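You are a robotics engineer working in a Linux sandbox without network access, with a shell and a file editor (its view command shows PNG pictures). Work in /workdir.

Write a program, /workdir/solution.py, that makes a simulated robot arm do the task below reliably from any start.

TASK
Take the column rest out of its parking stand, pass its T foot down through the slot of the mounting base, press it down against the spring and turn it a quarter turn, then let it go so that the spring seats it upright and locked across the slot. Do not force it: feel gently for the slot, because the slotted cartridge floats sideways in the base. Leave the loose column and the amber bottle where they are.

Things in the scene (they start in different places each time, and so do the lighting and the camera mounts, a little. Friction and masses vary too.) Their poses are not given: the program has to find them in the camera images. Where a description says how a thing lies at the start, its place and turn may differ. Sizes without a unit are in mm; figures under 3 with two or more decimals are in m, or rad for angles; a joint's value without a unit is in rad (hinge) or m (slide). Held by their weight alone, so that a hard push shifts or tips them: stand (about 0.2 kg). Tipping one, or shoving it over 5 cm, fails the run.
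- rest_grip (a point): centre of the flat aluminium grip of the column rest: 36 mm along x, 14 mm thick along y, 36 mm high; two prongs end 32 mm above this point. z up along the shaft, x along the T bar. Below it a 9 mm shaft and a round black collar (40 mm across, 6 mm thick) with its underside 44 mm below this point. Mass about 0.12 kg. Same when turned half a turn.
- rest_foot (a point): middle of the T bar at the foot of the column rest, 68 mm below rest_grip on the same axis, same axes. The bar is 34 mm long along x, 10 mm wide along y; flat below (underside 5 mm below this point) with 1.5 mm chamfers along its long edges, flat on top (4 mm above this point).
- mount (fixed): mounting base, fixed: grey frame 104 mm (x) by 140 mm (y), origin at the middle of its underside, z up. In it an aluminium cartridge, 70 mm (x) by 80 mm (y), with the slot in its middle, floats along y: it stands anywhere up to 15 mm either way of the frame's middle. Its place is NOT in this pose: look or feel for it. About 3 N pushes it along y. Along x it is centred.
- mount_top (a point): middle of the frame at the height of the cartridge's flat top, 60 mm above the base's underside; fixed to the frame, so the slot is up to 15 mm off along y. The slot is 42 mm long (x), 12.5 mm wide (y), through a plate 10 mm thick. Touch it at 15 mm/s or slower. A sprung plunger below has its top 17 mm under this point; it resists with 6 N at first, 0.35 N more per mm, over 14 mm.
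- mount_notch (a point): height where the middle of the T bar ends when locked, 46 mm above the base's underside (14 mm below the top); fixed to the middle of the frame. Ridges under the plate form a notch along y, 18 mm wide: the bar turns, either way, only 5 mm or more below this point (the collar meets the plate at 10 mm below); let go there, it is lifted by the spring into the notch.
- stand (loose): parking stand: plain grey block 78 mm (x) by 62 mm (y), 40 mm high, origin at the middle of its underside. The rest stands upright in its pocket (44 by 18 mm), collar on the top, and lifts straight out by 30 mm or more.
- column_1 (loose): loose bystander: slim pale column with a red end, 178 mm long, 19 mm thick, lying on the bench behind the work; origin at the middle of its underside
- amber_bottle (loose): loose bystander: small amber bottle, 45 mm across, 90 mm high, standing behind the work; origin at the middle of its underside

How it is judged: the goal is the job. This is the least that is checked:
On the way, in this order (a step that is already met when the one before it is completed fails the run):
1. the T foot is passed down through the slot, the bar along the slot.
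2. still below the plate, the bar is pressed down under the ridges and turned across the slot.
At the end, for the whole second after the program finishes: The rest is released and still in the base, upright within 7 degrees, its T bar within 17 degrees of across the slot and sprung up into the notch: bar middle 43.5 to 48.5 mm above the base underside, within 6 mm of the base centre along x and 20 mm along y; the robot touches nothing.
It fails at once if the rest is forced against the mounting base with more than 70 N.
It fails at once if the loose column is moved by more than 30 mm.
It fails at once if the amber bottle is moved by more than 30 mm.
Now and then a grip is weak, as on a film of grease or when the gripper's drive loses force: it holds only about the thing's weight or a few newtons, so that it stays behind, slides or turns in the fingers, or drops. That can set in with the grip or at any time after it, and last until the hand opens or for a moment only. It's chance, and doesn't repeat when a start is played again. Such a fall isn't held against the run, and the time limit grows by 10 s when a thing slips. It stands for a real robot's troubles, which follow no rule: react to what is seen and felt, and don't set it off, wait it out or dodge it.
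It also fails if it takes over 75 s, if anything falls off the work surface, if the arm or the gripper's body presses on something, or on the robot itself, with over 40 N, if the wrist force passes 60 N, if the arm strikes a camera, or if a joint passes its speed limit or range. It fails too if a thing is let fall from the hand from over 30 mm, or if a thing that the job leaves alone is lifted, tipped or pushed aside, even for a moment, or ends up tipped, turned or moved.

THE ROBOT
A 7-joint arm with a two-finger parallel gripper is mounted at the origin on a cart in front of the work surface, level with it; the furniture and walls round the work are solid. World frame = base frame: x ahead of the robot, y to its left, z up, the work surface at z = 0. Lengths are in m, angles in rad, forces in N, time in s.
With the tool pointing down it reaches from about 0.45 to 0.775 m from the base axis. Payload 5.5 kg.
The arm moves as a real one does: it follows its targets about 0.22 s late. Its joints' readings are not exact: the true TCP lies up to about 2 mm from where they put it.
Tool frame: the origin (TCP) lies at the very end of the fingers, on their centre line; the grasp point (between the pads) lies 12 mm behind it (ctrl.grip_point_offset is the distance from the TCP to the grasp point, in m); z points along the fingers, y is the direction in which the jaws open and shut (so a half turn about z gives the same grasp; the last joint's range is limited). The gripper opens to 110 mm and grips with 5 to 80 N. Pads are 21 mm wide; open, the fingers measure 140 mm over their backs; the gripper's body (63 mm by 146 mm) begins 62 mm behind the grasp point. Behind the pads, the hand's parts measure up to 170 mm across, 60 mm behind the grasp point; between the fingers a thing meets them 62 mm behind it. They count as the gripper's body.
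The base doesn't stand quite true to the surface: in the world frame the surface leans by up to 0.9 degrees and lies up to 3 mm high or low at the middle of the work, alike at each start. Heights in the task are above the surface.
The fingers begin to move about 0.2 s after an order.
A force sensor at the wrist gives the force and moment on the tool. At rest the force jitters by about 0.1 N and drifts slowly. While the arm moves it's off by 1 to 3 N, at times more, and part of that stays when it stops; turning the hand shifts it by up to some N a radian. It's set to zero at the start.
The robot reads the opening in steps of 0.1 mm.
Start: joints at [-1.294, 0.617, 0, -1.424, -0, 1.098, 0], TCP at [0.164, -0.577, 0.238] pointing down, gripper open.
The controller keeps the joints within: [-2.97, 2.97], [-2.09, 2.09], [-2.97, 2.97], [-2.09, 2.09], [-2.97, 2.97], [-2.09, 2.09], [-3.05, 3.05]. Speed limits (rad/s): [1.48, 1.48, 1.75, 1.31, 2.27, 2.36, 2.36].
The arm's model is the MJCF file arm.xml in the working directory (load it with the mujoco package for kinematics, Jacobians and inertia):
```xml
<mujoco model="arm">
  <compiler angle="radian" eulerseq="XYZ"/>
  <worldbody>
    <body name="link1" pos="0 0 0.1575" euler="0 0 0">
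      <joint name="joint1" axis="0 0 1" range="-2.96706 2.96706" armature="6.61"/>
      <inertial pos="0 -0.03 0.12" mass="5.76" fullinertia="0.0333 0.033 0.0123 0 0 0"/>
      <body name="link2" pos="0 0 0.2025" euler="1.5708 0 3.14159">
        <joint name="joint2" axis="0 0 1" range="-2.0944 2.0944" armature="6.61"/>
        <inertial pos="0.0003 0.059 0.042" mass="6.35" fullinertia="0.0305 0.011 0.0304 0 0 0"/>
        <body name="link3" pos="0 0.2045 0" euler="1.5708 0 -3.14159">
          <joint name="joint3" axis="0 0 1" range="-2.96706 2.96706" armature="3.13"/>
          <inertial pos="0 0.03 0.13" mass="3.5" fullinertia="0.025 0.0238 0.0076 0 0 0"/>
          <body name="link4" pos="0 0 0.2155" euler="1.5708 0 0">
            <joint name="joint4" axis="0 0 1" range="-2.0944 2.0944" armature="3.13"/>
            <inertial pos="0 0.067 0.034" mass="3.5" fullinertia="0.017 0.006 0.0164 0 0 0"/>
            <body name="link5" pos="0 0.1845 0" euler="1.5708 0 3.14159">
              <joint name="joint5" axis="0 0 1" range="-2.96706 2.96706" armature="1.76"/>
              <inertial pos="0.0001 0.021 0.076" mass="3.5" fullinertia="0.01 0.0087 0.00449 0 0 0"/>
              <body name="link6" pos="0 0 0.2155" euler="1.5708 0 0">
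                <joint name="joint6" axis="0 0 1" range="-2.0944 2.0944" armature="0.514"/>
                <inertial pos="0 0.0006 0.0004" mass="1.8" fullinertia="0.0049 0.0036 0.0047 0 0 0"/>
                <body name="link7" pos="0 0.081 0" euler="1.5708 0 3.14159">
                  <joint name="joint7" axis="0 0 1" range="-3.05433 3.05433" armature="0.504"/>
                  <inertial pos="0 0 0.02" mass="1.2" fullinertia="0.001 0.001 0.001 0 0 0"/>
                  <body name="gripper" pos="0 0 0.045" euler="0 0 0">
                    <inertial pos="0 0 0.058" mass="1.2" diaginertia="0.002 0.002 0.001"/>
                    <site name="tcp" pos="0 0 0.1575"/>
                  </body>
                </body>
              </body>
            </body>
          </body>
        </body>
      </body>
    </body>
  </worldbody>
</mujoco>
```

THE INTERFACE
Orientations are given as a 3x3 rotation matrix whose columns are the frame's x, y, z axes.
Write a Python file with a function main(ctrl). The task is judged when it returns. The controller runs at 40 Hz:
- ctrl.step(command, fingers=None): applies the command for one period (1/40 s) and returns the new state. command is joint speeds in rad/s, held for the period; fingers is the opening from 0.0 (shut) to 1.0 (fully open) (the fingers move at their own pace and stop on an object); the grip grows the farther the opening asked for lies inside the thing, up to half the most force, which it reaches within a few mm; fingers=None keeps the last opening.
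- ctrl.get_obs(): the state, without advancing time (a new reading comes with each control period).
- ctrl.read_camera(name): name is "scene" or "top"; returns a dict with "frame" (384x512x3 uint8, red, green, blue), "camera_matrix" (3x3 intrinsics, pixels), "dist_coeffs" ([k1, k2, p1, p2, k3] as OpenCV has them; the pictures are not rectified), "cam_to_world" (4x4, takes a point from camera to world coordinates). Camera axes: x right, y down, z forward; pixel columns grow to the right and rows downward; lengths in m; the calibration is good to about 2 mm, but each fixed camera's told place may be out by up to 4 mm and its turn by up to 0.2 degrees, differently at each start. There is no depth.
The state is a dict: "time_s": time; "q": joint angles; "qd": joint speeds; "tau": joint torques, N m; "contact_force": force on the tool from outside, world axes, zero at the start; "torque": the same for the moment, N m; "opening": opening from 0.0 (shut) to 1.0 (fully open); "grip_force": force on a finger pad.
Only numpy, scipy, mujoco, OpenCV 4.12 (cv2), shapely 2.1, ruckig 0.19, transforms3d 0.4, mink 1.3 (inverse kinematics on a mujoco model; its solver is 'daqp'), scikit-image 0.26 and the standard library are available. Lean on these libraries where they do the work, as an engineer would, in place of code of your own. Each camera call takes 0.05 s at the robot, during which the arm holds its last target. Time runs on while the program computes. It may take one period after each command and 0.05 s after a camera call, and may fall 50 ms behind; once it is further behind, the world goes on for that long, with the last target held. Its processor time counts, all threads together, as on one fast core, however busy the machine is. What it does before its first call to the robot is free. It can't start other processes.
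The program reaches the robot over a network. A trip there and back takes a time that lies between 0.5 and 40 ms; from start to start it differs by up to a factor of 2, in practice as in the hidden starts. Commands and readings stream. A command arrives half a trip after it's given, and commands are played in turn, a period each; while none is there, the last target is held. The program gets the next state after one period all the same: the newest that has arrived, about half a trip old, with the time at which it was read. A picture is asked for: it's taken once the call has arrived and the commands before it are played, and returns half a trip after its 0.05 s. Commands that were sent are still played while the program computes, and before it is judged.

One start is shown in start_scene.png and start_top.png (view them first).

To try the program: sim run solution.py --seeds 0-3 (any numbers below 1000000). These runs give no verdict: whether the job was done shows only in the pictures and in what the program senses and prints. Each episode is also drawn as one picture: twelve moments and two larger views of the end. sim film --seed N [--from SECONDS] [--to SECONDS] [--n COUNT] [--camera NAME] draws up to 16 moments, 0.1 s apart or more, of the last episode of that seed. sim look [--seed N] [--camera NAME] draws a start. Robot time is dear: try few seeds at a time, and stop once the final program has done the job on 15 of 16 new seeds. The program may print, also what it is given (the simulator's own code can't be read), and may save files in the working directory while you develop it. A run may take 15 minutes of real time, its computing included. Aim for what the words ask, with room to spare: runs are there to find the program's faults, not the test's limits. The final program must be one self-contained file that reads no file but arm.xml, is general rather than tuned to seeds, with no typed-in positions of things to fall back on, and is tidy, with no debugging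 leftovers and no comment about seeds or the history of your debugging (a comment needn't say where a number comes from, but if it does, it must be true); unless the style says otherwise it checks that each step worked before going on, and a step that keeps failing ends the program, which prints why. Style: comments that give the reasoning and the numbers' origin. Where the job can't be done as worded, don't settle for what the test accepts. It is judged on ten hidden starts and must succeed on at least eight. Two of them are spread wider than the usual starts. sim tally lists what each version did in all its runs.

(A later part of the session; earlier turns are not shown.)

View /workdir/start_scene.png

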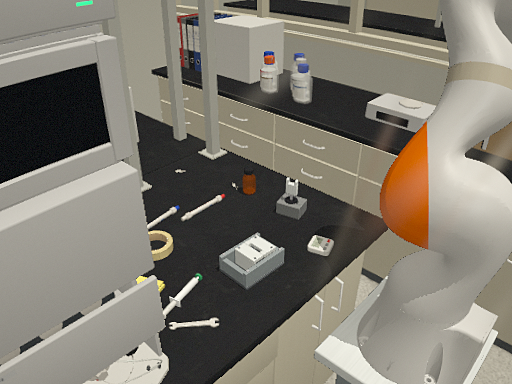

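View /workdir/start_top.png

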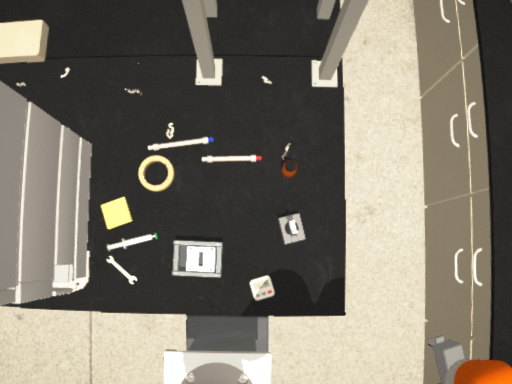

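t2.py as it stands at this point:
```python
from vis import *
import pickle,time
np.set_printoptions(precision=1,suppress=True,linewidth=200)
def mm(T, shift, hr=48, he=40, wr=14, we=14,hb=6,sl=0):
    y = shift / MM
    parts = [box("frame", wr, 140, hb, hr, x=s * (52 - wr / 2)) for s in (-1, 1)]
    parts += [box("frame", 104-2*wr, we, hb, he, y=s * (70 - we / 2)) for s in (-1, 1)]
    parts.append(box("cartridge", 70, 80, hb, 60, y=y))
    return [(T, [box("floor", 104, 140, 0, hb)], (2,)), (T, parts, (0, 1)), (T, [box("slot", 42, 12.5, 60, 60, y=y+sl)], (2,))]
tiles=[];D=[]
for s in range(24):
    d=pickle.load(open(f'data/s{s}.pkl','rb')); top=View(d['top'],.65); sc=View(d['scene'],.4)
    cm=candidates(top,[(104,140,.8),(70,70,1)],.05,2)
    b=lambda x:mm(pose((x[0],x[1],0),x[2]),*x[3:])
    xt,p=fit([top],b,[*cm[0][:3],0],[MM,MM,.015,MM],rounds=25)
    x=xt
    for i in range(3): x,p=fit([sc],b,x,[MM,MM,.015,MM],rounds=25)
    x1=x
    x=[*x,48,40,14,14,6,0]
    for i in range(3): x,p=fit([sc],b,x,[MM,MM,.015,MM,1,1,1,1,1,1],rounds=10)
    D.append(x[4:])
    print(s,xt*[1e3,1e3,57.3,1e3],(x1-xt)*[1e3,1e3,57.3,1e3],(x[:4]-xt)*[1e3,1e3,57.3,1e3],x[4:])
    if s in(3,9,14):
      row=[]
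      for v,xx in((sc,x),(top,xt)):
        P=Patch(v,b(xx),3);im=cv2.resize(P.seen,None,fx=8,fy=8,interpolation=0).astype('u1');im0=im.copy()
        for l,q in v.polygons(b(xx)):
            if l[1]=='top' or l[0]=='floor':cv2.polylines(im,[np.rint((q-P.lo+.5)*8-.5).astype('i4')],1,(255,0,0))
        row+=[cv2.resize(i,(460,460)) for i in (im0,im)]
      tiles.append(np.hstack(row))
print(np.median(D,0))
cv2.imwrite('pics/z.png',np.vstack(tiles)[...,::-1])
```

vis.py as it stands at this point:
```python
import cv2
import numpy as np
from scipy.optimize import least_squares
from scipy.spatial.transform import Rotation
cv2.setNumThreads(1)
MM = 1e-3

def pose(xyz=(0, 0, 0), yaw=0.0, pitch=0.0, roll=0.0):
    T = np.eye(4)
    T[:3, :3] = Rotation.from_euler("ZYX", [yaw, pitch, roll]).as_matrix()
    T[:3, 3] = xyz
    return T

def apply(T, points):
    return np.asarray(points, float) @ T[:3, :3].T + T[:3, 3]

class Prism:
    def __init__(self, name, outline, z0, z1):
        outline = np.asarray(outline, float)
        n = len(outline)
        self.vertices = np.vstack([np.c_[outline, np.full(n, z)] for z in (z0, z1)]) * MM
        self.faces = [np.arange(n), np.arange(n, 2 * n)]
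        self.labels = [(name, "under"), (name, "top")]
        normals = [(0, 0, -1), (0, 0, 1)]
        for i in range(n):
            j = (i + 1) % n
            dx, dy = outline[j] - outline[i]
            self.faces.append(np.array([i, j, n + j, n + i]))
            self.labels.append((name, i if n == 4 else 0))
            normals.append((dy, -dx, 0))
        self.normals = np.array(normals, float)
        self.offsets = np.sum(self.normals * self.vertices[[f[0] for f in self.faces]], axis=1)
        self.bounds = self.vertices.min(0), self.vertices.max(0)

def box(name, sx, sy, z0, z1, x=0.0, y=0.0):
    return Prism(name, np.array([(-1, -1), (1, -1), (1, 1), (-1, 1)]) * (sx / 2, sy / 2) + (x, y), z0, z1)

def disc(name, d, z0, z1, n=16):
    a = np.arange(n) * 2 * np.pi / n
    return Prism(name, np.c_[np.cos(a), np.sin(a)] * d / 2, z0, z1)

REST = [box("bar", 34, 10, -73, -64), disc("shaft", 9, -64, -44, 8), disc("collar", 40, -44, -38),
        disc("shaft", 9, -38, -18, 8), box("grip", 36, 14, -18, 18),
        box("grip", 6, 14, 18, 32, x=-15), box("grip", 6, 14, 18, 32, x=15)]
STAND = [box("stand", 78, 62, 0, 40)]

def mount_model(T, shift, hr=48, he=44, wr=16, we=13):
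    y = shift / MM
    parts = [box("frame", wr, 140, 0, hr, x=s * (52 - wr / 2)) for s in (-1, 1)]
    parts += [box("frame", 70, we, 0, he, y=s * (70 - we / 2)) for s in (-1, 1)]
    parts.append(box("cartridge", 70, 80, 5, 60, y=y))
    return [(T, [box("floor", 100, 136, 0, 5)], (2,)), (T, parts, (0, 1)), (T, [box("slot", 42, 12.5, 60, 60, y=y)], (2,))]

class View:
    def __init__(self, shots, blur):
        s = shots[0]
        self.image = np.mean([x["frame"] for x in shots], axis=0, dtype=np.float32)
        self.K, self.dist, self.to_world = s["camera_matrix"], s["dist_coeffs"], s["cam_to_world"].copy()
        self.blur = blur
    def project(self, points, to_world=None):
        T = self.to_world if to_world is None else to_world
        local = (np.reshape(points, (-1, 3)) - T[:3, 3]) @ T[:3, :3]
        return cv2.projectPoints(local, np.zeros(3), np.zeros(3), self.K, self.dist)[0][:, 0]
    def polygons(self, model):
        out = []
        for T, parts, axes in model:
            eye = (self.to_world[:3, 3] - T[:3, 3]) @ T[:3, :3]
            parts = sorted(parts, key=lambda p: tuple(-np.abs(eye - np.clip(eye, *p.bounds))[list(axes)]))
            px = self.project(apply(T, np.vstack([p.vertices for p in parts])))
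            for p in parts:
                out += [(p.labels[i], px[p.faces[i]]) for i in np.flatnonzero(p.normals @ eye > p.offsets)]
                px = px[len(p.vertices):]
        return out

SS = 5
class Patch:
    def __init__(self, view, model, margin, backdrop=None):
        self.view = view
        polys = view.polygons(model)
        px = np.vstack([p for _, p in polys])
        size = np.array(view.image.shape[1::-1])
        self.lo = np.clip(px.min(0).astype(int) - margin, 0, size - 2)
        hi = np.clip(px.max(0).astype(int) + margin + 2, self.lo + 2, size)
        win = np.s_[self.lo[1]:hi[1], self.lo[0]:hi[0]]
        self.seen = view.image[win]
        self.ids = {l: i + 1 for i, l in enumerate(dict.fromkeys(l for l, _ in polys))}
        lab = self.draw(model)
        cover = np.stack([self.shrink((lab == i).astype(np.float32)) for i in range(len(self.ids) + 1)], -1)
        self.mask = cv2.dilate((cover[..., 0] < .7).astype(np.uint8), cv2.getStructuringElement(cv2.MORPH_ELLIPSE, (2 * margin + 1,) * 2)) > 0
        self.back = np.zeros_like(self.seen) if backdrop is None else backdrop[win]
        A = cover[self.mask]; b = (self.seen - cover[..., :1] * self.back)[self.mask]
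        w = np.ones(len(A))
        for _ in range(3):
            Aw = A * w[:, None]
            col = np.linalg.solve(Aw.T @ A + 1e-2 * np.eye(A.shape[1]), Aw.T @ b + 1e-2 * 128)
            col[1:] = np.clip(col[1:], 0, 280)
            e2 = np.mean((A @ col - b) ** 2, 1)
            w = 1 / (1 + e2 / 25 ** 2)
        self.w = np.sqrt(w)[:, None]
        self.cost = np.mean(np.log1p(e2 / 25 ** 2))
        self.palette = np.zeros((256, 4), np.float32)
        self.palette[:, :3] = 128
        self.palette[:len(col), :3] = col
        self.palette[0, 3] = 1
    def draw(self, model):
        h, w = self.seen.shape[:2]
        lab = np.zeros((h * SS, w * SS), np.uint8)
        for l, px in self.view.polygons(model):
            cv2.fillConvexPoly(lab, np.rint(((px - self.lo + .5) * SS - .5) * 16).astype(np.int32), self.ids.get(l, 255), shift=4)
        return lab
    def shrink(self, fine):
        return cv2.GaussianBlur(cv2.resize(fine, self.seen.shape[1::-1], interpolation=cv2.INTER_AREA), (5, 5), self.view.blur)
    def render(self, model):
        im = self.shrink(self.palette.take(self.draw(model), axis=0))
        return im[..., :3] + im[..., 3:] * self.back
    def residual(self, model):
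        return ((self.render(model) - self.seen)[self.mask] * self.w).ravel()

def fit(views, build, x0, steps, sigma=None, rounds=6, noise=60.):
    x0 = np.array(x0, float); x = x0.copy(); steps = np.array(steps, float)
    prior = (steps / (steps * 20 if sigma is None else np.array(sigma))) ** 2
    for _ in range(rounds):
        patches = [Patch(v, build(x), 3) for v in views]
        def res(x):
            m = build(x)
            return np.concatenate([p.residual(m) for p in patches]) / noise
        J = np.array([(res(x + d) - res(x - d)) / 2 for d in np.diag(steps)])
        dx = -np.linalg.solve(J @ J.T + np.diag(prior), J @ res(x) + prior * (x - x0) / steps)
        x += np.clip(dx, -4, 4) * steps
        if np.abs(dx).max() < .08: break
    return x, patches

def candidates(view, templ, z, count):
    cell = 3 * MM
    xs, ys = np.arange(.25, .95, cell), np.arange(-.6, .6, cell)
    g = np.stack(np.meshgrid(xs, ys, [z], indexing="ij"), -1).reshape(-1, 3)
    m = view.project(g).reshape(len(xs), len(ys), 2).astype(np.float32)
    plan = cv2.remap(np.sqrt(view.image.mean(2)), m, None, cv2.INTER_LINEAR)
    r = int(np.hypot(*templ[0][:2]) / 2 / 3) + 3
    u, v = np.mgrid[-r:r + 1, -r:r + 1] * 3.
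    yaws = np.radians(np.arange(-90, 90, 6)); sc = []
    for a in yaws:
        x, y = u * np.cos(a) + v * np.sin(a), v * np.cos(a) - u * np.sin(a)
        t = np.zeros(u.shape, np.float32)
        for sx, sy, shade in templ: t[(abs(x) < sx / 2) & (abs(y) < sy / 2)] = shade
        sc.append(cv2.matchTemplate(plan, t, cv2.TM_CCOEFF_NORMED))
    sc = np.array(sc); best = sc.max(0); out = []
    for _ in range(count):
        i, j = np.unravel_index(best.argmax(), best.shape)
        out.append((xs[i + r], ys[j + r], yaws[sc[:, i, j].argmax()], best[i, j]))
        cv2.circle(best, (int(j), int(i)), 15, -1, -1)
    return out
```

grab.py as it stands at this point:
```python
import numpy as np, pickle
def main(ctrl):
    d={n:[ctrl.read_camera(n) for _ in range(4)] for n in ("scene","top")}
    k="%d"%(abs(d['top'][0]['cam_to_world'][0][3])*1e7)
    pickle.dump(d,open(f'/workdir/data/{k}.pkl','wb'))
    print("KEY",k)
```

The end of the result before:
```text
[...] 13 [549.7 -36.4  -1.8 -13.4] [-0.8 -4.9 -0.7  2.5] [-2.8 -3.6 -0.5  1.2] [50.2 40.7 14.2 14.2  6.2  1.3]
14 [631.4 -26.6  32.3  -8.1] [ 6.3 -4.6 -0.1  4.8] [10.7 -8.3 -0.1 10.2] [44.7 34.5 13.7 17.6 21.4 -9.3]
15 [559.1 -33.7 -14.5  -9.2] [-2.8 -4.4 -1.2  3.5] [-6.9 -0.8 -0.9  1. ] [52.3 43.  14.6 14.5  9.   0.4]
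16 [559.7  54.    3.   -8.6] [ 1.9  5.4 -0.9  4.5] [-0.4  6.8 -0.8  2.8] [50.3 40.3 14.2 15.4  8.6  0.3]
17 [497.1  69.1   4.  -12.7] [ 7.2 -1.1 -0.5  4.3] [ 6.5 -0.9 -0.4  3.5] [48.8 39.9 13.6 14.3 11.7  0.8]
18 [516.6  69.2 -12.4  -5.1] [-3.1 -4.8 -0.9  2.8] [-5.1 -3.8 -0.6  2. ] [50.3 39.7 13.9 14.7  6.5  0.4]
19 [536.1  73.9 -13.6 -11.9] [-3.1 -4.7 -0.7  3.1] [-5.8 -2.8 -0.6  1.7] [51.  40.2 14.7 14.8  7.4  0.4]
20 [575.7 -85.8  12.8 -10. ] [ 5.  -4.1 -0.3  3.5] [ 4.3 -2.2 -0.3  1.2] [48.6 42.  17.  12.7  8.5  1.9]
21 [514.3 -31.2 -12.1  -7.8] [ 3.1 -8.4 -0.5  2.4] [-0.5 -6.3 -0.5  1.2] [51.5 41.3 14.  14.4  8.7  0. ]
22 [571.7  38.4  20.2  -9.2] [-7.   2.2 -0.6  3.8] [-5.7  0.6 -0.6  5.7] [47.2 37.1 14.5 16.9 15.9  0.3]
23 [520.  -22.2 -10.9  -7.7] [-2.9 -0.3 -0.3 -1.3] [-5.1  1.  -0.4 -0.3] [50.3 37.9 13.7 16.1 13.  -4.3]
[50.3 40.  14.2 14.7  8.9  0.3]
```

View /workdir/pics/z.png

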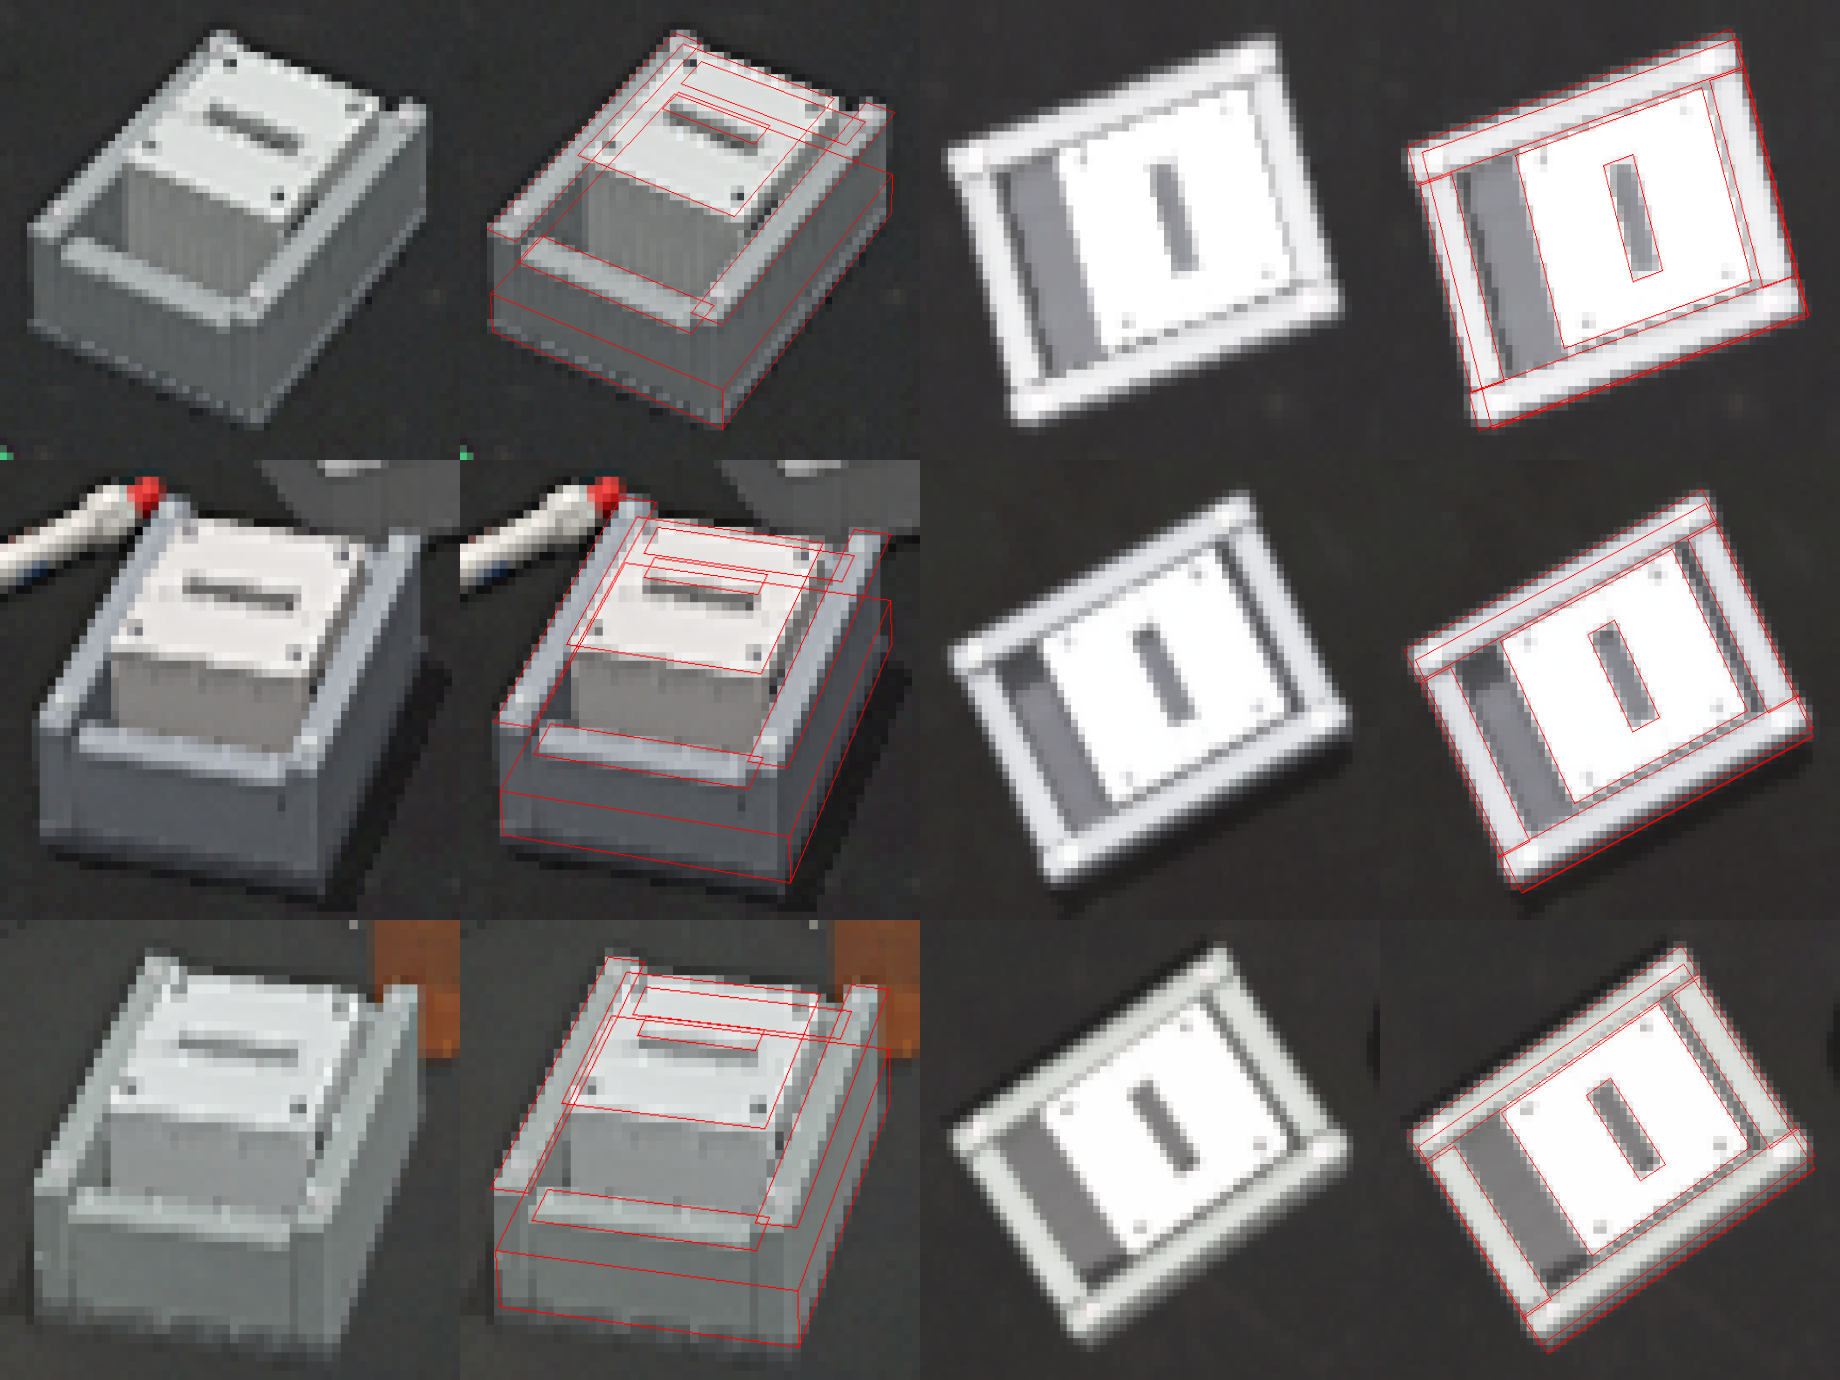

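```bash
cd /workdir; python - <<'E'
s=open('t2.py').read()
s=s.replace("104-2*wr","70").replace("hr=48, he=40","hr=50, he=42").replace("hb=6","hb=8").replace("48,40,14,14,6,0","50,42,14,14,8,0")
s=s.replace('y=y+sl)]','y=y+sl)]+[disc2(a*28,y+b*29) for a in(-1,1) for b in (-1,1)]').replace("tiles=[]",'def disc2(x,y): return box("screw",4.5,4.5,60,60,x,y)\ntiles=[]')
s=s.replace("for i in (im0,im)]","for i in (im0,cv2.resize(P.render(b(xx)).clip(0,255),None,fx=8,fy=8,interpolation=0).astype('u1'))]")
open('t2.py','w').write(s)
E
OPENBLAS_NUM_THREADS=1 python t2.py
```

View /workdir/pics/z.png

```text
0 [561.1  31.9 -16.4  -4.8] [-9.5  0.1 -0.8 -1.7] [-10.5   1.4  -1.   -3. ] [51.6 43.8 14.4 16.1  8.1  1.2]
1 [406.6 117.3  37.2 -11.8] [ 2.1 -1.9  0.   2.9] [ 2.4 -2.2 -0.   3.2] [49.1 41.9 13.5 13.   8.4  1.1]
2 [571.7  43.5 -12.   -8.5] [-9.5  6.4 -0.5  0.1] [-10.5   6.7  -0.3  -0.1] [51.2 40.1 14.2 16.2  7.3  2.8]
3 [516.3  39.8  16.3 -13. ] [ 2.6  2.6 -0.   0.6] [ 2.1  4.  -0.2 -1. ] [50.5 43.6 13.5 14.1  6.2  1.4]
4 [504.1 -38.9 -12.7  -8.1] [ 4.1 -0.9  0.1  1. ] [ 3.6  0.5 -0.  -0.3] [51.  43.2 14.  15.   8.7  0.4]
5 [458.4  22.7  -0.9 -14.1] [ 4.   0.2 -0.1  1.7] [ 3.3  2.4 -0.  -0.5] [51.6 45.2 14.  13.6  6.9  0.6]
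6 [461.5 -17.4   4.4  -4.3] [ 2.8  1.1 -0.2  1.6] [ 2.7  1.  -0.1  1.7] [50.3 41.8 13.4 14.5  8.5  0.7]
7 [517.6  75.7  -4.1 -11.5] [-7.7  2.2 -0.5  1.7] [-8.6  4.  -0.3 -0.2] [51.6 44.6 13.9 14.7  7.8  0.4]
8 [509.2  76.1  27.8  -4.2] [ 6.6 -2.1 -0.1  0.8] [ 7.3 -2.8 -0.1  1.6] [49.6 41.4 13.5 13.9  5.2  0.9]
9 [567.5  -6.6  27.2  -7.8] [-8.  -0.1  0.2  3.3] [-8.1  0.1  0.2  2.7] [50.5 41.6 13.6 15.3  7.9  1.3]
10 [505.7  31.5  -8.6 -10.4] [-0.4 -0.7 -0.4  1.6] [-1.  -0.1 -0.3  1.1] [50.9 42.  13.7 15.4  5.4  0.9]
11 [576.   13.7 -15.5 -13.1] [ 1.9  2.1 -0.4 -0.4] [ 1.8  2.1 -0.3 -1.1] [50.1 40.5 14.8 15.6 10.1  4.1]
12 [453.6  18.4  -7.2 -11.5] [-1.6 -4.7 -0.   2. ] [-2.5 -3.8  0.1  1.1] [51.4 42.6 13.7 14.8  7.   0.4]
13 [550.  -36.4  -2.1 -13.3] [-3.2 -2.9 -0.1  1. ] [-4.6 -0.8 -0.  -1.4] [51.7 44.1 13.5 14.2  7.   1.4]
14 [631.3 -26.4  32.3  -8.3] [ 4.3 -2.5  0.1  2.4] [ 6.1 -4.4  0.1  4.5] [48.4 39.6 13.6 15.5  7.8  1.3]
15 [559.2 -34.  -14.6  -9. ] [-4.7 -2.  -0.7  1.6] [-5.8  0.4 -0.6 -0.5] [51.7 45.2 14.4 14.7  8.6  0.6]
16 [559.8  53.9   2.9  -8.4] [-0.5  7.3 -0.6  2.3] [-1.1  8.5 -0.4  1. ] [50.9 42.1 14.  15.8  8.   0.5]
17 [497.2  69.    4.1 -12.5] [ 5.2  1.  -0.5  2. ] [ 5.5  0.8 -0.4  1.7] [49.7 41.8 13.5 14.4 11.7  1.3]
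18 [516.5  69.1 -12.3  -4.8] [-4.5 -2.2 -0.7  0.3] [-5.  -1.9 -0.6  0.1] [50.8 42.6 13.6 15.4  6.9  0.3]
19 [536.   73.6 -13.6 -11.6] [-4.8 -2.4 -0.4  1.1] [-5.3 -1.2 -0.3 -0. ] [51.1 42.8 13.8 15.7  7.1  0.4]
20 [575.9 -85.6  12.8 -10.1] [ 3.  -2.  -0.3  1.4] [ 3.1 -2.  -0.2  1.1] [49.8 42.2 16.1 13.7  6.5  1.5]
21 [514.2 -31.2 -12.1  -8. ] [ 1.1 -6.5 -0.4  1.1] [-0.7 -4.6 -0.2 -0.3] [52.1 44.  13.9 14.   8.4  0.2]
22 [571.9  38.4  20.1  -9.2] [-8.9  4.1 -0.   1.4] [-7.7  2.8 -0.1  3.1] [48.7 40.6 14.2 15.4  5.7  1.1]
23 [520.  -22.3 -10.9  -7.6] [-4.9  1.5 -0.3  0.2] [-5.4  1.7 -0.3 -0.2] [50.7 38.2 13.9 17.4 11.8  3.7]
[50.9 42.2 13.8 14.9  7.8  1. ]
```

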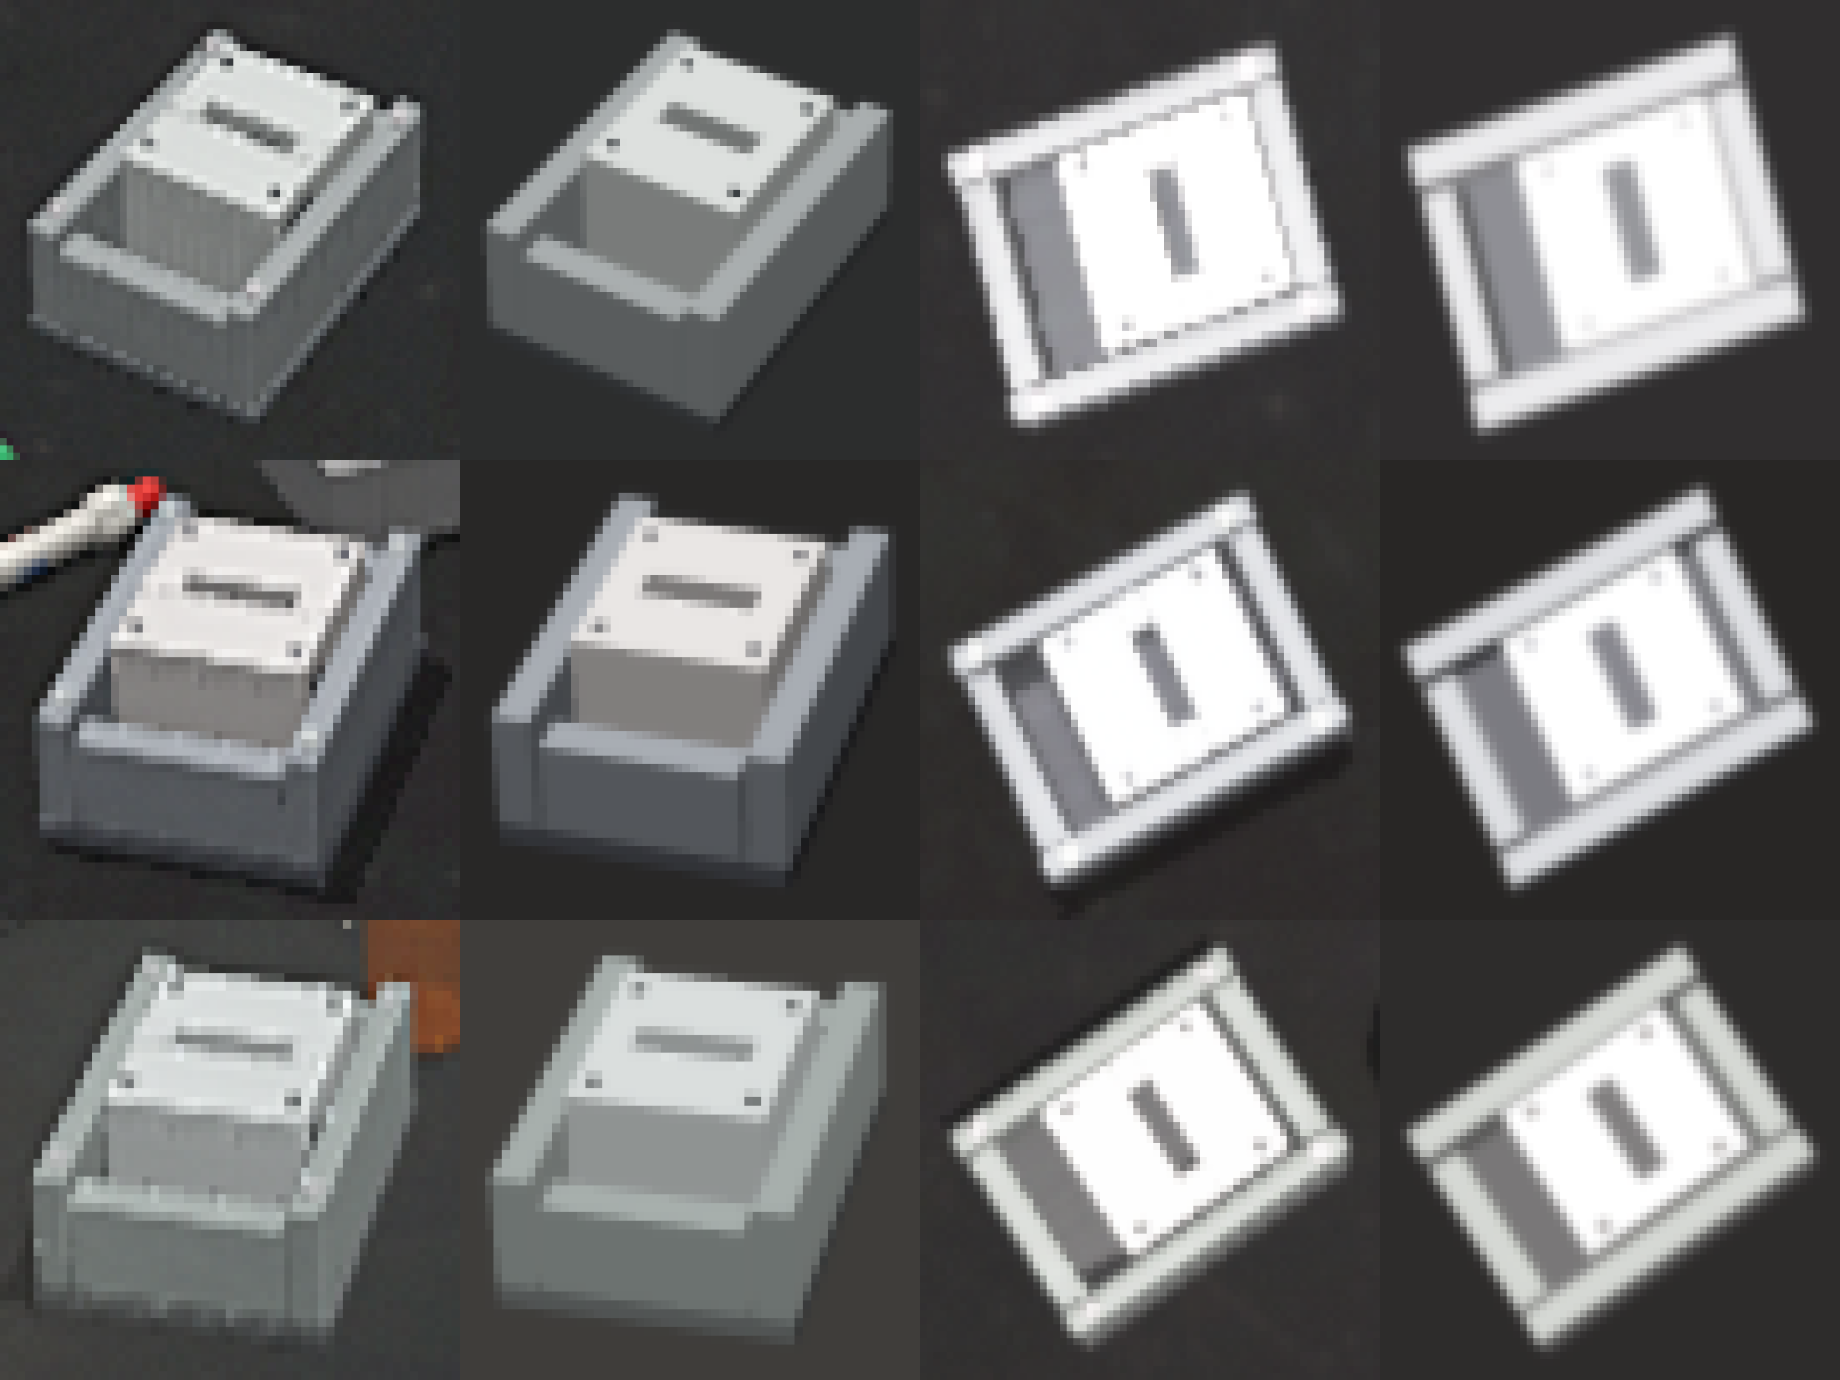

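```bash
cd /workdir; python - <<'E'
s=open('vis.py').read()
a=s.index("def mount_model"); b=s.index("class View")
s=s[:a]+'''def mount_model(T, shift):
    y = shift / MM
    parts = [box("frame", 14, 140, 8, 51, x=s * 45) for s in (-1, 1)]
    parts += [box("frame", 70, 14, 8, 43, y=s * 63) for s in (-1, 1)]
    parts.append(box("cartridge", 70, 80, 8, 60, y=y))
    return [(T, [box("floor", 104, 140, 0, 8)], (2,)), (T, parts, (0, 1)), (T, [box("slot", 42, 12.5, 60, 60, y=y)], (2,))]

'''+s[b:]
open('vis.py','w').write(s)
E
cat > logw.py <<'E'

_main = main
def main(ctrl):
    import pickle, traceback
    L={'obs':[],'cam':[]}
    class P:
        grip_point_offset=ctrl.grip_point_offset
        def step(s,c,fingers=None):
            o=ctrl.step(c,HOOK(fingers,L) if 'HOOK' in globals() else fingers); L['obs'].append(dict(o,cmd=np.array(c),fing=fingers)); return o
        def get_obs(s): return ctrl.get_obs()
        def read_camera(s,n):
            c=ctrl.read_camera(n); L['cam'].append((n,c,ctrl.get_obs())); return c
    try: _main(P())
    except Exception: print(traceback.format_exc())
    finally:
        k="%d"%(abs(L['cam'][0][1]['cam_to_world'][0][3])*1e8)
        pickle.dump(L,open(f'/workdir/data/{k}.pkl','wb')); print("KEY",k)
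E
cat > run.sh <<'E'
s=$1; shift; cat "$@" logw.py > dev.py
sim run dev.py --seeds $s | awk '/^seed/{s=$2; sub(":","",s)} /KEY/{system("mv data/"$2".pkl data/r"s".pkl");next} {print}'
E
cat > probe.py <<'E'
import mink, mujoco, ruckig
DT=1/40
class Arm:
    def __init__(s,ctrl):
        s.ctrl=ctrl; s.model=mujoco.MjModel.from_xml_path("arm.xml")
        s.cfg=mink.Configuration(s.model); s.meas=mink.Configuration(s.model)
        s.task=mink.FrameTask("tcp","site",1.,.3); s.post=mink.PostureTask(s.model,[0,0,1e-2,0,0,0,0],gain=.05); s.post.set_target(np.zeros(7))
        s.obs=ctrl.get_obs(); s.cfg.update(s.obs['q']); s.f=1.
    def cmd(s): return s.cfg.get_transform_frame_to_world("tcp","site").as_matrix()
    def tcp(s): s.meas.update(s.obs['q']); return s.meas.get_transform_frame_to_world("tcp","site").as_matrix()
    def servo(s,T):
        q=s.cfg.q; s.task.set_target(mink.SE3.from_matrix(T))
        for _ in range(2): s.cfg.integrate_inplace(mink.solve_ik(s.cfg,[s.task,s.post],DT,"daqp",damping=1e-6),DT)
        s.obs=s.ctrl.step((s.cfg.q-q)/DT,s.f)
    def wait(s,t):
        for _ in range(round(t/DT)): s.obs=s.ctrl.step(np.zeros(7),s.f)
    def move(s,T,t):
        A=s.cmd(); r=Rotation.from_matrix(T[:3,:3]@A[:3,:3].T).as_rotvec()
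        for u in np.linspace(0,1,int(t/DT)):
            u=u**3*(10-15*u+6*u*u); X=A+(T-A)*u; X[:3,:3]=Rotation.from_rotvec(r*u).as_matrix()@A[:3,:3]; s.servo(X)
def main(ctrl):
    a=Arm(ctrl)
    top=View([ctrl.read_camera('top')],.65); sc=View([ctrl.read_camera('scene')],.4)
    cm=candidates(top,[(104,140,.8),(70,70,1)],.05,1); cs=candidates(top,[(78,62,1),(36,36,.6)],.04,1)
    m,_=fit([top],lambda x:mount_model(pose((x[0],x[1],0),x[2]),x[3]),[*cm[0][:3],0],[MM,MM,.015,MM],rounds=15)
    b=lambda x:[(pose((x[0],x[1],0),x[2]),STAND,(2,)),(pose((x[0],x[1],0),x[2])@pose((x[3],x[4],.084),x[5]),REST,(2,0))]
    x,_=fit([top],b,[*cs[0][:3],0,0,0],[MM,MM,.03,MM,MM,.05],rounds=15); x[5]=0
    G=pose((0,0,-.015),0,np.pi); R=b(x)[1][0]; up=lambda z:pose((0,0,z)); S=pose((m[0],m[1],0),m[2])@pose((0,m[3],.06+.073))
    def snap(): a.wait(.4); ctrl.read_camera('scene'); ctrl.read_camera('top'); print(a.obs['time_s'],(a.tcp()-a.cmd())[:3,3]*1e3,a.obs['contact_force'],a.obs['opening']*110,a.obs['grip_force'])
    a.f=.4; a.move(up(.07)@R@G,2.5); snap(); a.move(R@G,1.3); snap(); a.f=0; a.wait(.8); snap()
    a.move(up(.07)@R@G,1.3); snap(); a.move(up(.02)@S@G,1.7); snap(); a.move(up(.008)@S@G,.6); snap()
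    f0=a.obs['contact_force']; T=a.cmd()
    for i in range(300):
        T=up(-.006*DT)@T; a.servo(T)
        if (a.obs['contact_force']-f0)[2]>14: break
    print(i*.15); T=up(.0025)@a.tcp(); a.move(T,.3); snap()
    if i*.15>28:
        a.move(T@pose(yaw=np.pi/2),2.5); snap(); a.move(up(.006)@a.cmd(),1); snap(); a.f=.4; a.wait(.6); snap(); a.move(up(.08)@a.cmd(),1); snap()
E
sh run.sh 3-5 vis.py probe.py
cat > plot.py <<'E'
import pickle,sys,numpy as np,mujoco,cv2
m=mujoco.MjModel.from_xml_path('arm.xml');d=mujoco.MjData(m)
def fk(q): d.qpos[:]=q; mujoco.mj_kinematics(m,d); return d.site_xpos[0].copy()
np.set_printoptions(precision=1,suppress=True,linewidth=200,floatmode='fixed')
L=pickle.load(open(f'data/r{sys.argv[1]}.pkl','rb')); q=L['obs'][0]['q'].copy()
for i,o in enumerate(L['obs']):
    q+=o['cmd']/40
    if float(sys.argv[2])<o['time_s']<float(sys.argv[3]) and i%int(sys.argv[4])==0: print("%.2f"%o['time_s'],fk(o['q'])*1e3,(fk(q)-fk(o['q']))*1e3,"q7 %.2f"%o['q'][6],o['contact_force'],o['torque']*100,"%.1f %.1f"%(o['opening']*110,o['grip_force']))
E
python plot.py 3 4 30 6; ls pics
```

```text
seed 3: ran (17.13 s, 0.36 s of it while the program computed)
  peaks (forces smoothed over 0.04 s; joint_speed as a share of its limit): {'wrist_N': 25.16, 'joint_speed': 0.43}
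  printed:
    3.375 [-0.11050017 -0.09570903  0.02836009] [-2.49989761 -0.95304949 -0.32800777] 44.01990950226245 0.0
    5.1917 [-0.00796744  0.0007621   0.11764564] [-2.38997949 -0.45017424 -0.45187987] 44.01990950226245 0.0
    6.5167 [-0.0473652   0.02109731 -0.05189282] [-2.66888804 -0.57212619 -1.8986915 ] 13.739547511312217 39.999825954437256
    8.3333 [-0.03801455  0.01398031 -0.17304139] [-2.38379634 -0.732102   -2.21731054] 13.739547511312217 39.99981701374054
    10.5583 [-0.04599085 -0.25439166 -0.04356504] [-2.67141049  0.0861004  -2.00793611] 13.739547511312217 39.99989211559296
    11.65 [-0.05349721 -0.00990386  0.07383943] [-2.60442446 -0.16045681 -2.1924084 ] 13.739547511312217 39.99977767467499
    19.5
    15.7167 [-0.04074217 -0.00558629 -0.15313812] [-2.01899867 -0.54015816 -2.0933845 ] 13.739547511312217 39.99994397163391
seed 4: stopped at 22.98 s: the force at the wrist passed 60 N (22.98 s, 0.33 s of it while the program computed)
  peaks (forces smoothed over 0.04 s; joint_speed as a share of its limit): {'wrist_N': 60.22, 'joint_speed': 0.61}
  printed:
    3.3333 [-0.09846622 -0.10776867  0.03271505] [7.42971311 0.74036396 0.29133281] 44.01990950226245 0.0
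    5.15 [-0.00384184  0.00235448  0.12036751] [7.12198192 1.26483955 0.02389887] 44.01990950226245 0.0
    6.4667 [-0.04557643  0.01909693 -0.04238415] [ 7.11766004  1.01568008 -1.7162752 ] 13.739547511312217 39.84417736530304
    8.2833 [-0.03904254  0.00703111 -0.16710453] [ 7.29328113  1.14010854 -1.42898673] 13.739547511312217 39.84382688999176
    10.5 [-0.06144002 -0.15058463 -0.03993293] [ 3.42476873 -1.92686426 -1.3676197 ] 13.739547511312217 39.84423637390137
    11.6 [-0.04727088  0.00208723  0.08014769] [ 3.82062762 -1.42805859 -1.42118953] 13.739547511312217 39.844268560409546
    38.85
    18.8917 [ 0.15191419 -0.00802509  0.06650274] [ 3.15615738 -1.63483268  7.93495247] 13.739547511312217 39.965978264808655
    21.9083 [0.22476309 0.14472027 0.19619059] [-0.48851732  4.39061801  8.1951986 ] 13.739547511312217 39.96390759944916
seed 5: ran (27.36 s, 0.42 s of it while the program computed)
  peaks (forces smoothed over 0.04 s; joint_speed as a share of its limit): {'wrist_N': 48.92, 'joint_speed': 0.49}
  printed:
    3.4417 [-0.06196437 -0.10245355  0.03172369] [-1.64266673 -1.50068106  0.02057349] 44.01990950226245 0.0
    5.2583 [-0.0065302  -0.00348472  0.11852293] [-1.02252354 -1.06658967  0.18873821] 44.01990950226245 0.0
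    6.575 [-0.02369017  0.0118597  -0.02031879] [-1.02606426 -1.11289057 -0.59547443] 13.739547511312217 39.97425556182861
    8.3917 [-0.01717978  0.01129696 -0.14474907] [-1.11428834 -1.0480875  -1.13289346] 13.739547511312217 39.974325299263
    10.6083 [-0.09886635 -0.2441417  -0.02335547] [-2.06357069 -3.01015249 -1.46265902] 13.739547511312217 39.97433066368103
    11.7 [-0.03296906 -0.00237518  0.09603385] [-1.85741584 -2.98936021 -0.91182683] 13.739547511312217 39.97426986694336
    37.5
    18.7667 [0.13741003 0.03083333 0.04343254] [-3.23795616 -2.78834124  8.51041315] 13.739547511312217 39.97631371021271
    21.7917 [0.88578194 1.03157488 0.36161009] [ 7.02101767 17.18242202  8.61244   ] 13.739547511312217 40.01671850681305
    23.3083 [0.25348528 0.93119114 0.09577008] [ 2.29254214 15.65552312  2.91533794] 13.739547511312217 39.99891400337219
    24.425 [-0.00277312  0.00039394 -0.00318438] [ 0.97878935 -0.20197011  0.1459063 ] 44.01990950226245 0.0
    25.9417 [ 0.01461674 -0.00176626 -0.2633522 ] [ 1.04225868 -0.24185736  0.09470143] 44.01990950226245 0.0
seed 3 drawn, picture: /workdir/pics/film_29_3.png
seed 4 drawn, picture: /workdir/pics/film_29_4.png
seed 5 drawn, picture: /workdir/pics/film_29_5.png
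3 run
4.07 [ 512.7 -267.9  129.5] [ -0.1   0.0 -16.6] q7 -0.99 [-2.4 -0.9  0.4] [-0.9  4.1 -0.4] 44.0 0.0
4.22 [ 512.7 -267.9  118.3] [ -0.1   0.1 -20.7] q7 -0.99 [-1.4 -0.5  0.0] [-0.1  2.8 -0.9] 44.0 0.0
4.37 [ 512.7 -267.9  104.3] [ -0.1   0.1 -20.6] q7 -0.99 [-2.6 -1.2  0.1] [-1.2  3.9  0.5] 44.0 0.0
4.52 [ 512.7 -267.9   90.3] [ -0.1   0.0 -16.4] q7 -0.99 [-2.9 -0.1 -1.1] [-1.3  3.3 -0.0] 44.0 0.0
4.67 [ 512.6 -267.8   79.1] [-0.0  0.0 -9.6] q7 -0.99 [-2.4 -0.3 -0.8] [-0.1  2.7 -0.3] 44.0 0.0
4.82 [ 512.6 -267.8   72.5] [ 0.0 -0.0 -3.5] q7 -0.99 [-2.9  0.1 -0.7] [-0.1  3.3 -0.8] 44.0 0.0
4.97 [ 512.6 -267.8   70.0] [ 0.0 -0.0 -1.0] q7 -0.99 [-2.9 -0.4 -0.6] [1.0 3.6 0.0] 44.0 0.0
5.12 [ 512.6 -267.8   69.2] [ 0.0 -0.0 -0.2] q7 -0.99 [-2.4 -0.6 -0.4] [-0.7  2.6 -0.4] 44.0 0.0
5.39 [ 512.6 -267.8   69.0] [-0.0 -0.0 -0.0] q7 -0.99 [-2.7 -0.4 -0.6] [-1.2  2.7  0.8] 44.0 0.0
5.54 [ 512.6 -267.8   69.0] [ 0.0 -0.0  0.0] q7 -0.99 [-2.4 -0.6 -0.6] [ 0.1  4.1 -0.1] 42.4 0.0
5.69 [ 512.6 -267.8   69.0] [ 0.0 -0.0  0.0] q7 -0.99 [-2.5 -0.6 -2.3] [-1.7  2.7 -0.9] 13.7 39.9
5.84 [ 512.6 -267.8   69.0] [ 0.0 -0.0  0.0] q7 -0.99 [-2.5 -0.5 -1.8] [2.4 5.9 0.5] 13.7 40.0
5.99 [ 512.6 -267.8   68.9] [ 0.0 -0.0  0.1] q7 -0.99 [-2.6 -0.3 -2.1] [-1.0  3.1  0.1] 13.7 40.0
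6.14 [ 512.6 -267.8   68.9] [ 0.0 -0.0  0.1] q7 -0.99 [-2.3 -0.5 -2.2] [-0.8  2.8 -0.3] 13.7 40.0
6.29 [ 512.6 -267.8   68.9] [ 0.1 -0.0  0.1] q7 -0.99 [-2.5 -0.3 -2.0] [-0.9  2.7 -0.5] 13.7 40.0
6.44 [ 512.6 -267.8   68.9] [ 0.0 -0.0  0.1] q7 -0.99 [-2.3 -0.3 -2.1] [-0.9  4.2 -0.4] 13.7 40.0
6.71 [ 512.6 -267.8   68.9] [ 0.0 -0.0  0.1] q7 -0.99 [-2.4 -0.5 -2.2] [-1.0  2.2 -0.2] 13.7 40.0
6.86 [ 512.6 -267.8   69.0] [ 0.1 -0.0  2.1] q7 -0.99 [-2.5 -0.2 -2.3] [-1.2  2.9 -0.7] 13.7 40.0
7.01 [ 512.6 -267.8   70.5] [ 0.1 -0.0  7.7] q7 -0.99 [-2.3 -0.7 -2.5] [-0.9  2.6  0.4] 13.7 40.0
7.16 [ 512.5 -267.8   75.7] [ 0.1 -0.0 14.6] q7 -0.99 [-2.5 -0.7 -2.7] [-0.6  3.9 -0.9] 13.7 40.0
7.31 [ 512.6 -267.8   85.5] [ 0.0 -0.0 19.8] q7 -0.99 [-3.0 -1.1 -3.1] [ 0.6  3.8 -0.8] 13.7 40.0
7.46 [ 512.6 -267.8   98.8] [-0.0  0.0 21.2] q7 -0.99 [-2.9 -0.4 -2.2] [-0.7  3.2 -1.0] 13.7 40.0
7.61 [ 512.7 -267.9  113.2] [-0.1  0.0 18.2] q7 -0.99 [-2.9 -0.5 -1.5] [ 0.1  4.3 -0.2] 13.7 40.0
7.76 [ 512.7 -267.9  125.5] [-0.1  0.0 12.0] q7 -0.99 [-3.0 -0.6 -1.5] [-0.3  3.5 -1.1] 13.7 40.0
7.91 [ 512.7 -267.9  133.8] [-0.1  0.0  5.2] q7 -0.99 [-2.8 -0.8 -1.3] [-0.1  3.5 -0.1] 13.7 40.0
8.06 [ 512.6 -267.8  137.5] [-0.0  0.0  1.6] q7 -0.99 [-2.4 -0.7 -1.5] [-1.3  4.1  0.3] 13.7 40.0
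8.21 [ 512.6 -267.8  138.6] [ 0.0 -0.0  0.4] q7 -0.99 [-3.0 -1.0 -2.3] [0.0 2.2 0.1] 13.7 40.0
8.48 [ 512.6 -267.8  138.9] [ 0.0 -0.0  0.1] q7 -0.99 [-2.6 -0.7 -2.2] [-0.7  2.6  1.0] 13.7 40.0
8.63 [ 512.6 -267.8  138.9] [0.1 1.8 0.1] q7 -0.99 [-2.7 -0.6 -2.6] [-1.6  2.5 -0.6] 13.7 40.0
8.78 [ 512.6 -266.4  138.9] [ 0.3 11.3  0.0] q7 -0.98 [-2.9 -1.1 -2.0] [-5.1  2.8  0.2] 13.7 40.0
8.93 [ 512.8 -258.6  138.9] [ 0.7 27.4 -0.0] q7 -0.97 [-2.1 -2.2 -2.0] [-11.1   3.3  -0.5] 13.7 40.0
9.08 [ 513.5 -239.9  138.9] [ 1.0 45.3 -0.1] q7 -0.92 [-2.0 -0.8 -2.3] [-10.8   3.1  -0.3] 13.7 40.0
9.23 [ 514.7 -209.1  138.8] [ 1.0 60.2 -0.2] q7 -0.85 [-2.3 -1.2 -2.4] [-11.0   3.1  -0.6] 13.7 40.0
9.38 [ 516.2 -168.0  138.6] [ 0.7 68.5 -0.2] q7 -0.75 [-3.6 -1.4 -2.1] [-5.8  3.3  0.2] 13.7 40.0
9.53 [ 517.7 -121.3  138.5] [ 0.4 68.5 -0.2] q7 -0.63 [-2.8 -0.9 -0.6] [-0.8  2.3 -0.3] 13.7 40.0
9.68 [518.9 -74.6 138.3] [ 0.2 60.2 -0.2] q7 -0.51 [-2.5 -0.6 -0.8] [2.6 3.3 0.9] 13.7 40.0
9.83 [519.7 -33.5 138.2] [ 0.0 45.2 -0.2] q7 -0.40 [-2.7  0.3 -1.8] [ 8.7  2.9 -0.5] 13.7 40.0
9.98 [520.0  -2.5 138.1] [ 0.0 27.1 -0.1] q7 -0.31 [-2.2  0.2 -3.2] [9.9 3.6 0.9] 13.7 40.0
10.13 [520.1  16.3 138.0] [ 0.0 11.2  0.0] q7 -0.26 [-2.9  1.0 -1.5] [ 7.9  2.9 -0.1] 13.7 40.0
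10.28 [520.0  24.4 138.0] [0.0 3.2 0.0] q7 -0.24 [-2.4 -0.5 -1.6] [ 4.5  2.5 -0.2] 13.7 40.0
10.43 [520.0  26.7 138.0] [0.0 0.8 0.0] q7 -0.24 [-3.0  0.0 -2.4] [ 1.8  2.9 -0.6] 13.7 40.0
10.70 [520.0  27.5 138.0] [0.0 0.1 0.0] q7 -0.23 [-2.5 -0.3 -1.9] [-0.6  2.1  0.9] 13.7 40.0
10.85 [520.1  27.5 137.9] [ 0.0  0.0 -1.5] q7 -0.23 [-2.4 -0.3 -2.1] [1.0 2.7 1.2] 13.7 40.0
11.00 [520.1  27.5 136.8] [ 0.0  0.0 -5.8] q7 -0.23 [-2.0 -0.3 -1.7] [-0.6  3.3  0.1] 13.7 40.0
11.15 [520.1  27.5 133.0] [ 0.0  0.0 -6.4] q7 -0.23 [-2.1 -0.7 -2.0] [-1.2  3.1  0.4] 13.7 40.0
11.30 [520.0  27.5 128.7] [ 0.1  0.0 -2.7] q7 -0.23 [-2.6 -0.6 -3.0] [-0.9  1.9  0.0] 13.7 40.0
11.45 [520.0  27.5 126.7] [ 0.1  0.0 -0.7] q7 -0.23 [-2.7  0.2 -2.3] [-0.1  2.1  0.4] 13.7 40.0
11.60 [520.0  27.5 126.1] [ 0.0 -0.0 -0.1] q7 -0.23 [-2.6 -0.5 -2.3] [-1.2  3.2 -0.3] 13.7 40.0
11.87 [520.0  27.5 126.0] [ 0.0  0.0 -0.6] q7 -0.23 [-2.5 -0.4 -2.3] [ 0.1  3.7 -1.0] 13.7 40.0
12.02 [520.0  27.5 125.6] [ 0.0  0.0 -1.1] q7 -0.23 [-2.6 -0.2 -2.1] [-0.0  4.4 -1.1] 13.7 40.0
12.17 [520.0  27.5 124.8] [ 0.0  0.0 -1.2] q7 -0.23 [-2.3 -0.4 -2.2] [-0.6  2.6 -0.9] 13.7 40.0
12.32 [520.0  27.5 124.0] [ 0.0  0.0 -1.3] q7 -0.23 [-2.4 -0.1 -2.1] [-0.1  2.1  0.6] 13.7 40.0
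12.47 [520.0  27.5 123.1] [ 0.0  0.0 -1.3] q7 -0.23 [-2.6 -0.6 -2.0] [0.4 2.2 1.1] 13.7 40.0
12.62 [520.0  27.5 122.2] [ 0.0  0.0 -1.3] q7 -0.23 [-2.2 -0.1 -2.1] [-0.8  3.5 -0.0] 13.7 40.0
12.77 [520.0  27.5 121.3] [ 0.0  0.0 -1.3] q7 -0.23 [-2.4 -0.3 -1.8] [-1.2  2.1  0.0] 13.7 40.0
12.92 [520.0  27.5 120.4] [ 0.0  0.0 -1.3] q7 -0.23 [-2.1  0.1 -2.0] [-0.1  1.7  0.1] 13.7 40.0
13.07 [520.0  27.5 119.5] [ 0.0 -0.0 -1.3] q7 -0.23 [-2.6  0.2 -2.3] [ 1.5  3.5 -1.3] 13.7 40.0
13.22 [520.0  27.5 118.6] [ 0.0  0.0 -1.3] q7 -0.23 [-2.6 -0.4 -1.8] [ 1.4  3.7 -0.6] 13.7 40.0
13.37 [520.2  27.5 117.8] [-0.1 -0.0 -1.4] q7 -0.23 [-2.9  0.1  4.1] [ 4.4 10.2 -1.0] 13.7 40.0
13.52 [520.2  27.6 116.9] [-0.1 -0.0 -1.4] q7 -0.23 [-2.8 -0.2  4.1] [ 3.9  9.8 -1.9] 13.7 40.0
13.67 [520.2  27.6 116.0] [-0.1 -0.0 -1.4] q7 -0.23 [-2.5  0.3  4.1] [3.8 8.9 0.5] 13.7 40.0
13.82 [520.2  27.6 115.1] [-0.1 -0.0 -1.4] q7 -0.23 [-2.5 -0.3  4.5] [ 4.8  8.6 -0.4] 13.7 40.0
13.97 [520.2  27.6 114.2] [-0.1 -0.0 -1.4] q7 -0.23 [-2.6  0.1  4.2] [ 5.0  6.7 -1.0] 13.7 40.0
14.12 [520.2  27.6 113.3] [-0.1 -0.0 -1.4] q7 -0.23 [-2.7  0.5  4.3] [ 3.0  6.4 -0.4] 13.7 40.0
14.27 [520.2  27.6 112.4] [-0.1 -0.0 -1.4] q7 -0.23 [-3.0  0.4  4.2] [ 4.1  5.9 -0.9] 13.7 40.0
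14.42 [520.2  27.6 111.5] [-0.1 -0.0 -1.4] q7 -0.23 [-2.5 -0.1  4.4] [ 3.8  4.6 -0.6] 13.7 40.0
14.57 [520.2  27.6 110.6] [-0.1 -0.0 -1.4] q7 -0.23 [-2.6  0.0  4.0] [ 2.4  4.7 -0.3] 13.7 40.0
14.72 [520.2  27.6 109.7] [-0.1 -0.0 -1.4] q7 -0.23 [-3.1  0.4  4.2] [ 4.2  5.5 -0.0] 13.7 40.0
14.87 [520.2  27.5 108.8] [-0.1 -0.0 -1.4] q7 -0.23 [-3.0 -0.2  4.1] [ 4.0  5.8 -0.7] 13.7 40.0
15.02 [520.2  27.5 108.0] [-0.1 -0.0 -1.5] q7 -0.23 [-3.5 -0.2  8.4] [ 3.5 12.9  0.3] 13.7 40.0
15.17 [520.4  27.6 107.5] [-0.3 -0.0  0.1] q7 -0.23 [-6.8  0.2 28.4] [ 0.7 99.7 -1.1] 13.7 40.0
15.32 [520.1  27.7 107.5] [ 0.2 -0.1  2.9] q7 -0.23 [-3.0  0.3 -1.9] [10.6  6.2  0.8] 13.7 40.0
15.47 [520.2  27.5 109.3] [0.1 0.0 1.1] q7 -0.23 [-2.2 -0.3 -2.0] [0.6 2.2 0.9] 13.7 40.0
15.62 [520.2  27.6 110.0] [0.0 0.0 0.3] q7 -0.23 [-2.2 -0.3 -1.8] [0.7 2.8 0.6] 13.7 40.0
all_scene.png
all_top.png
film_29_3.png
film_29_4.png
film_29_5.png
look_1.png
z.png
```

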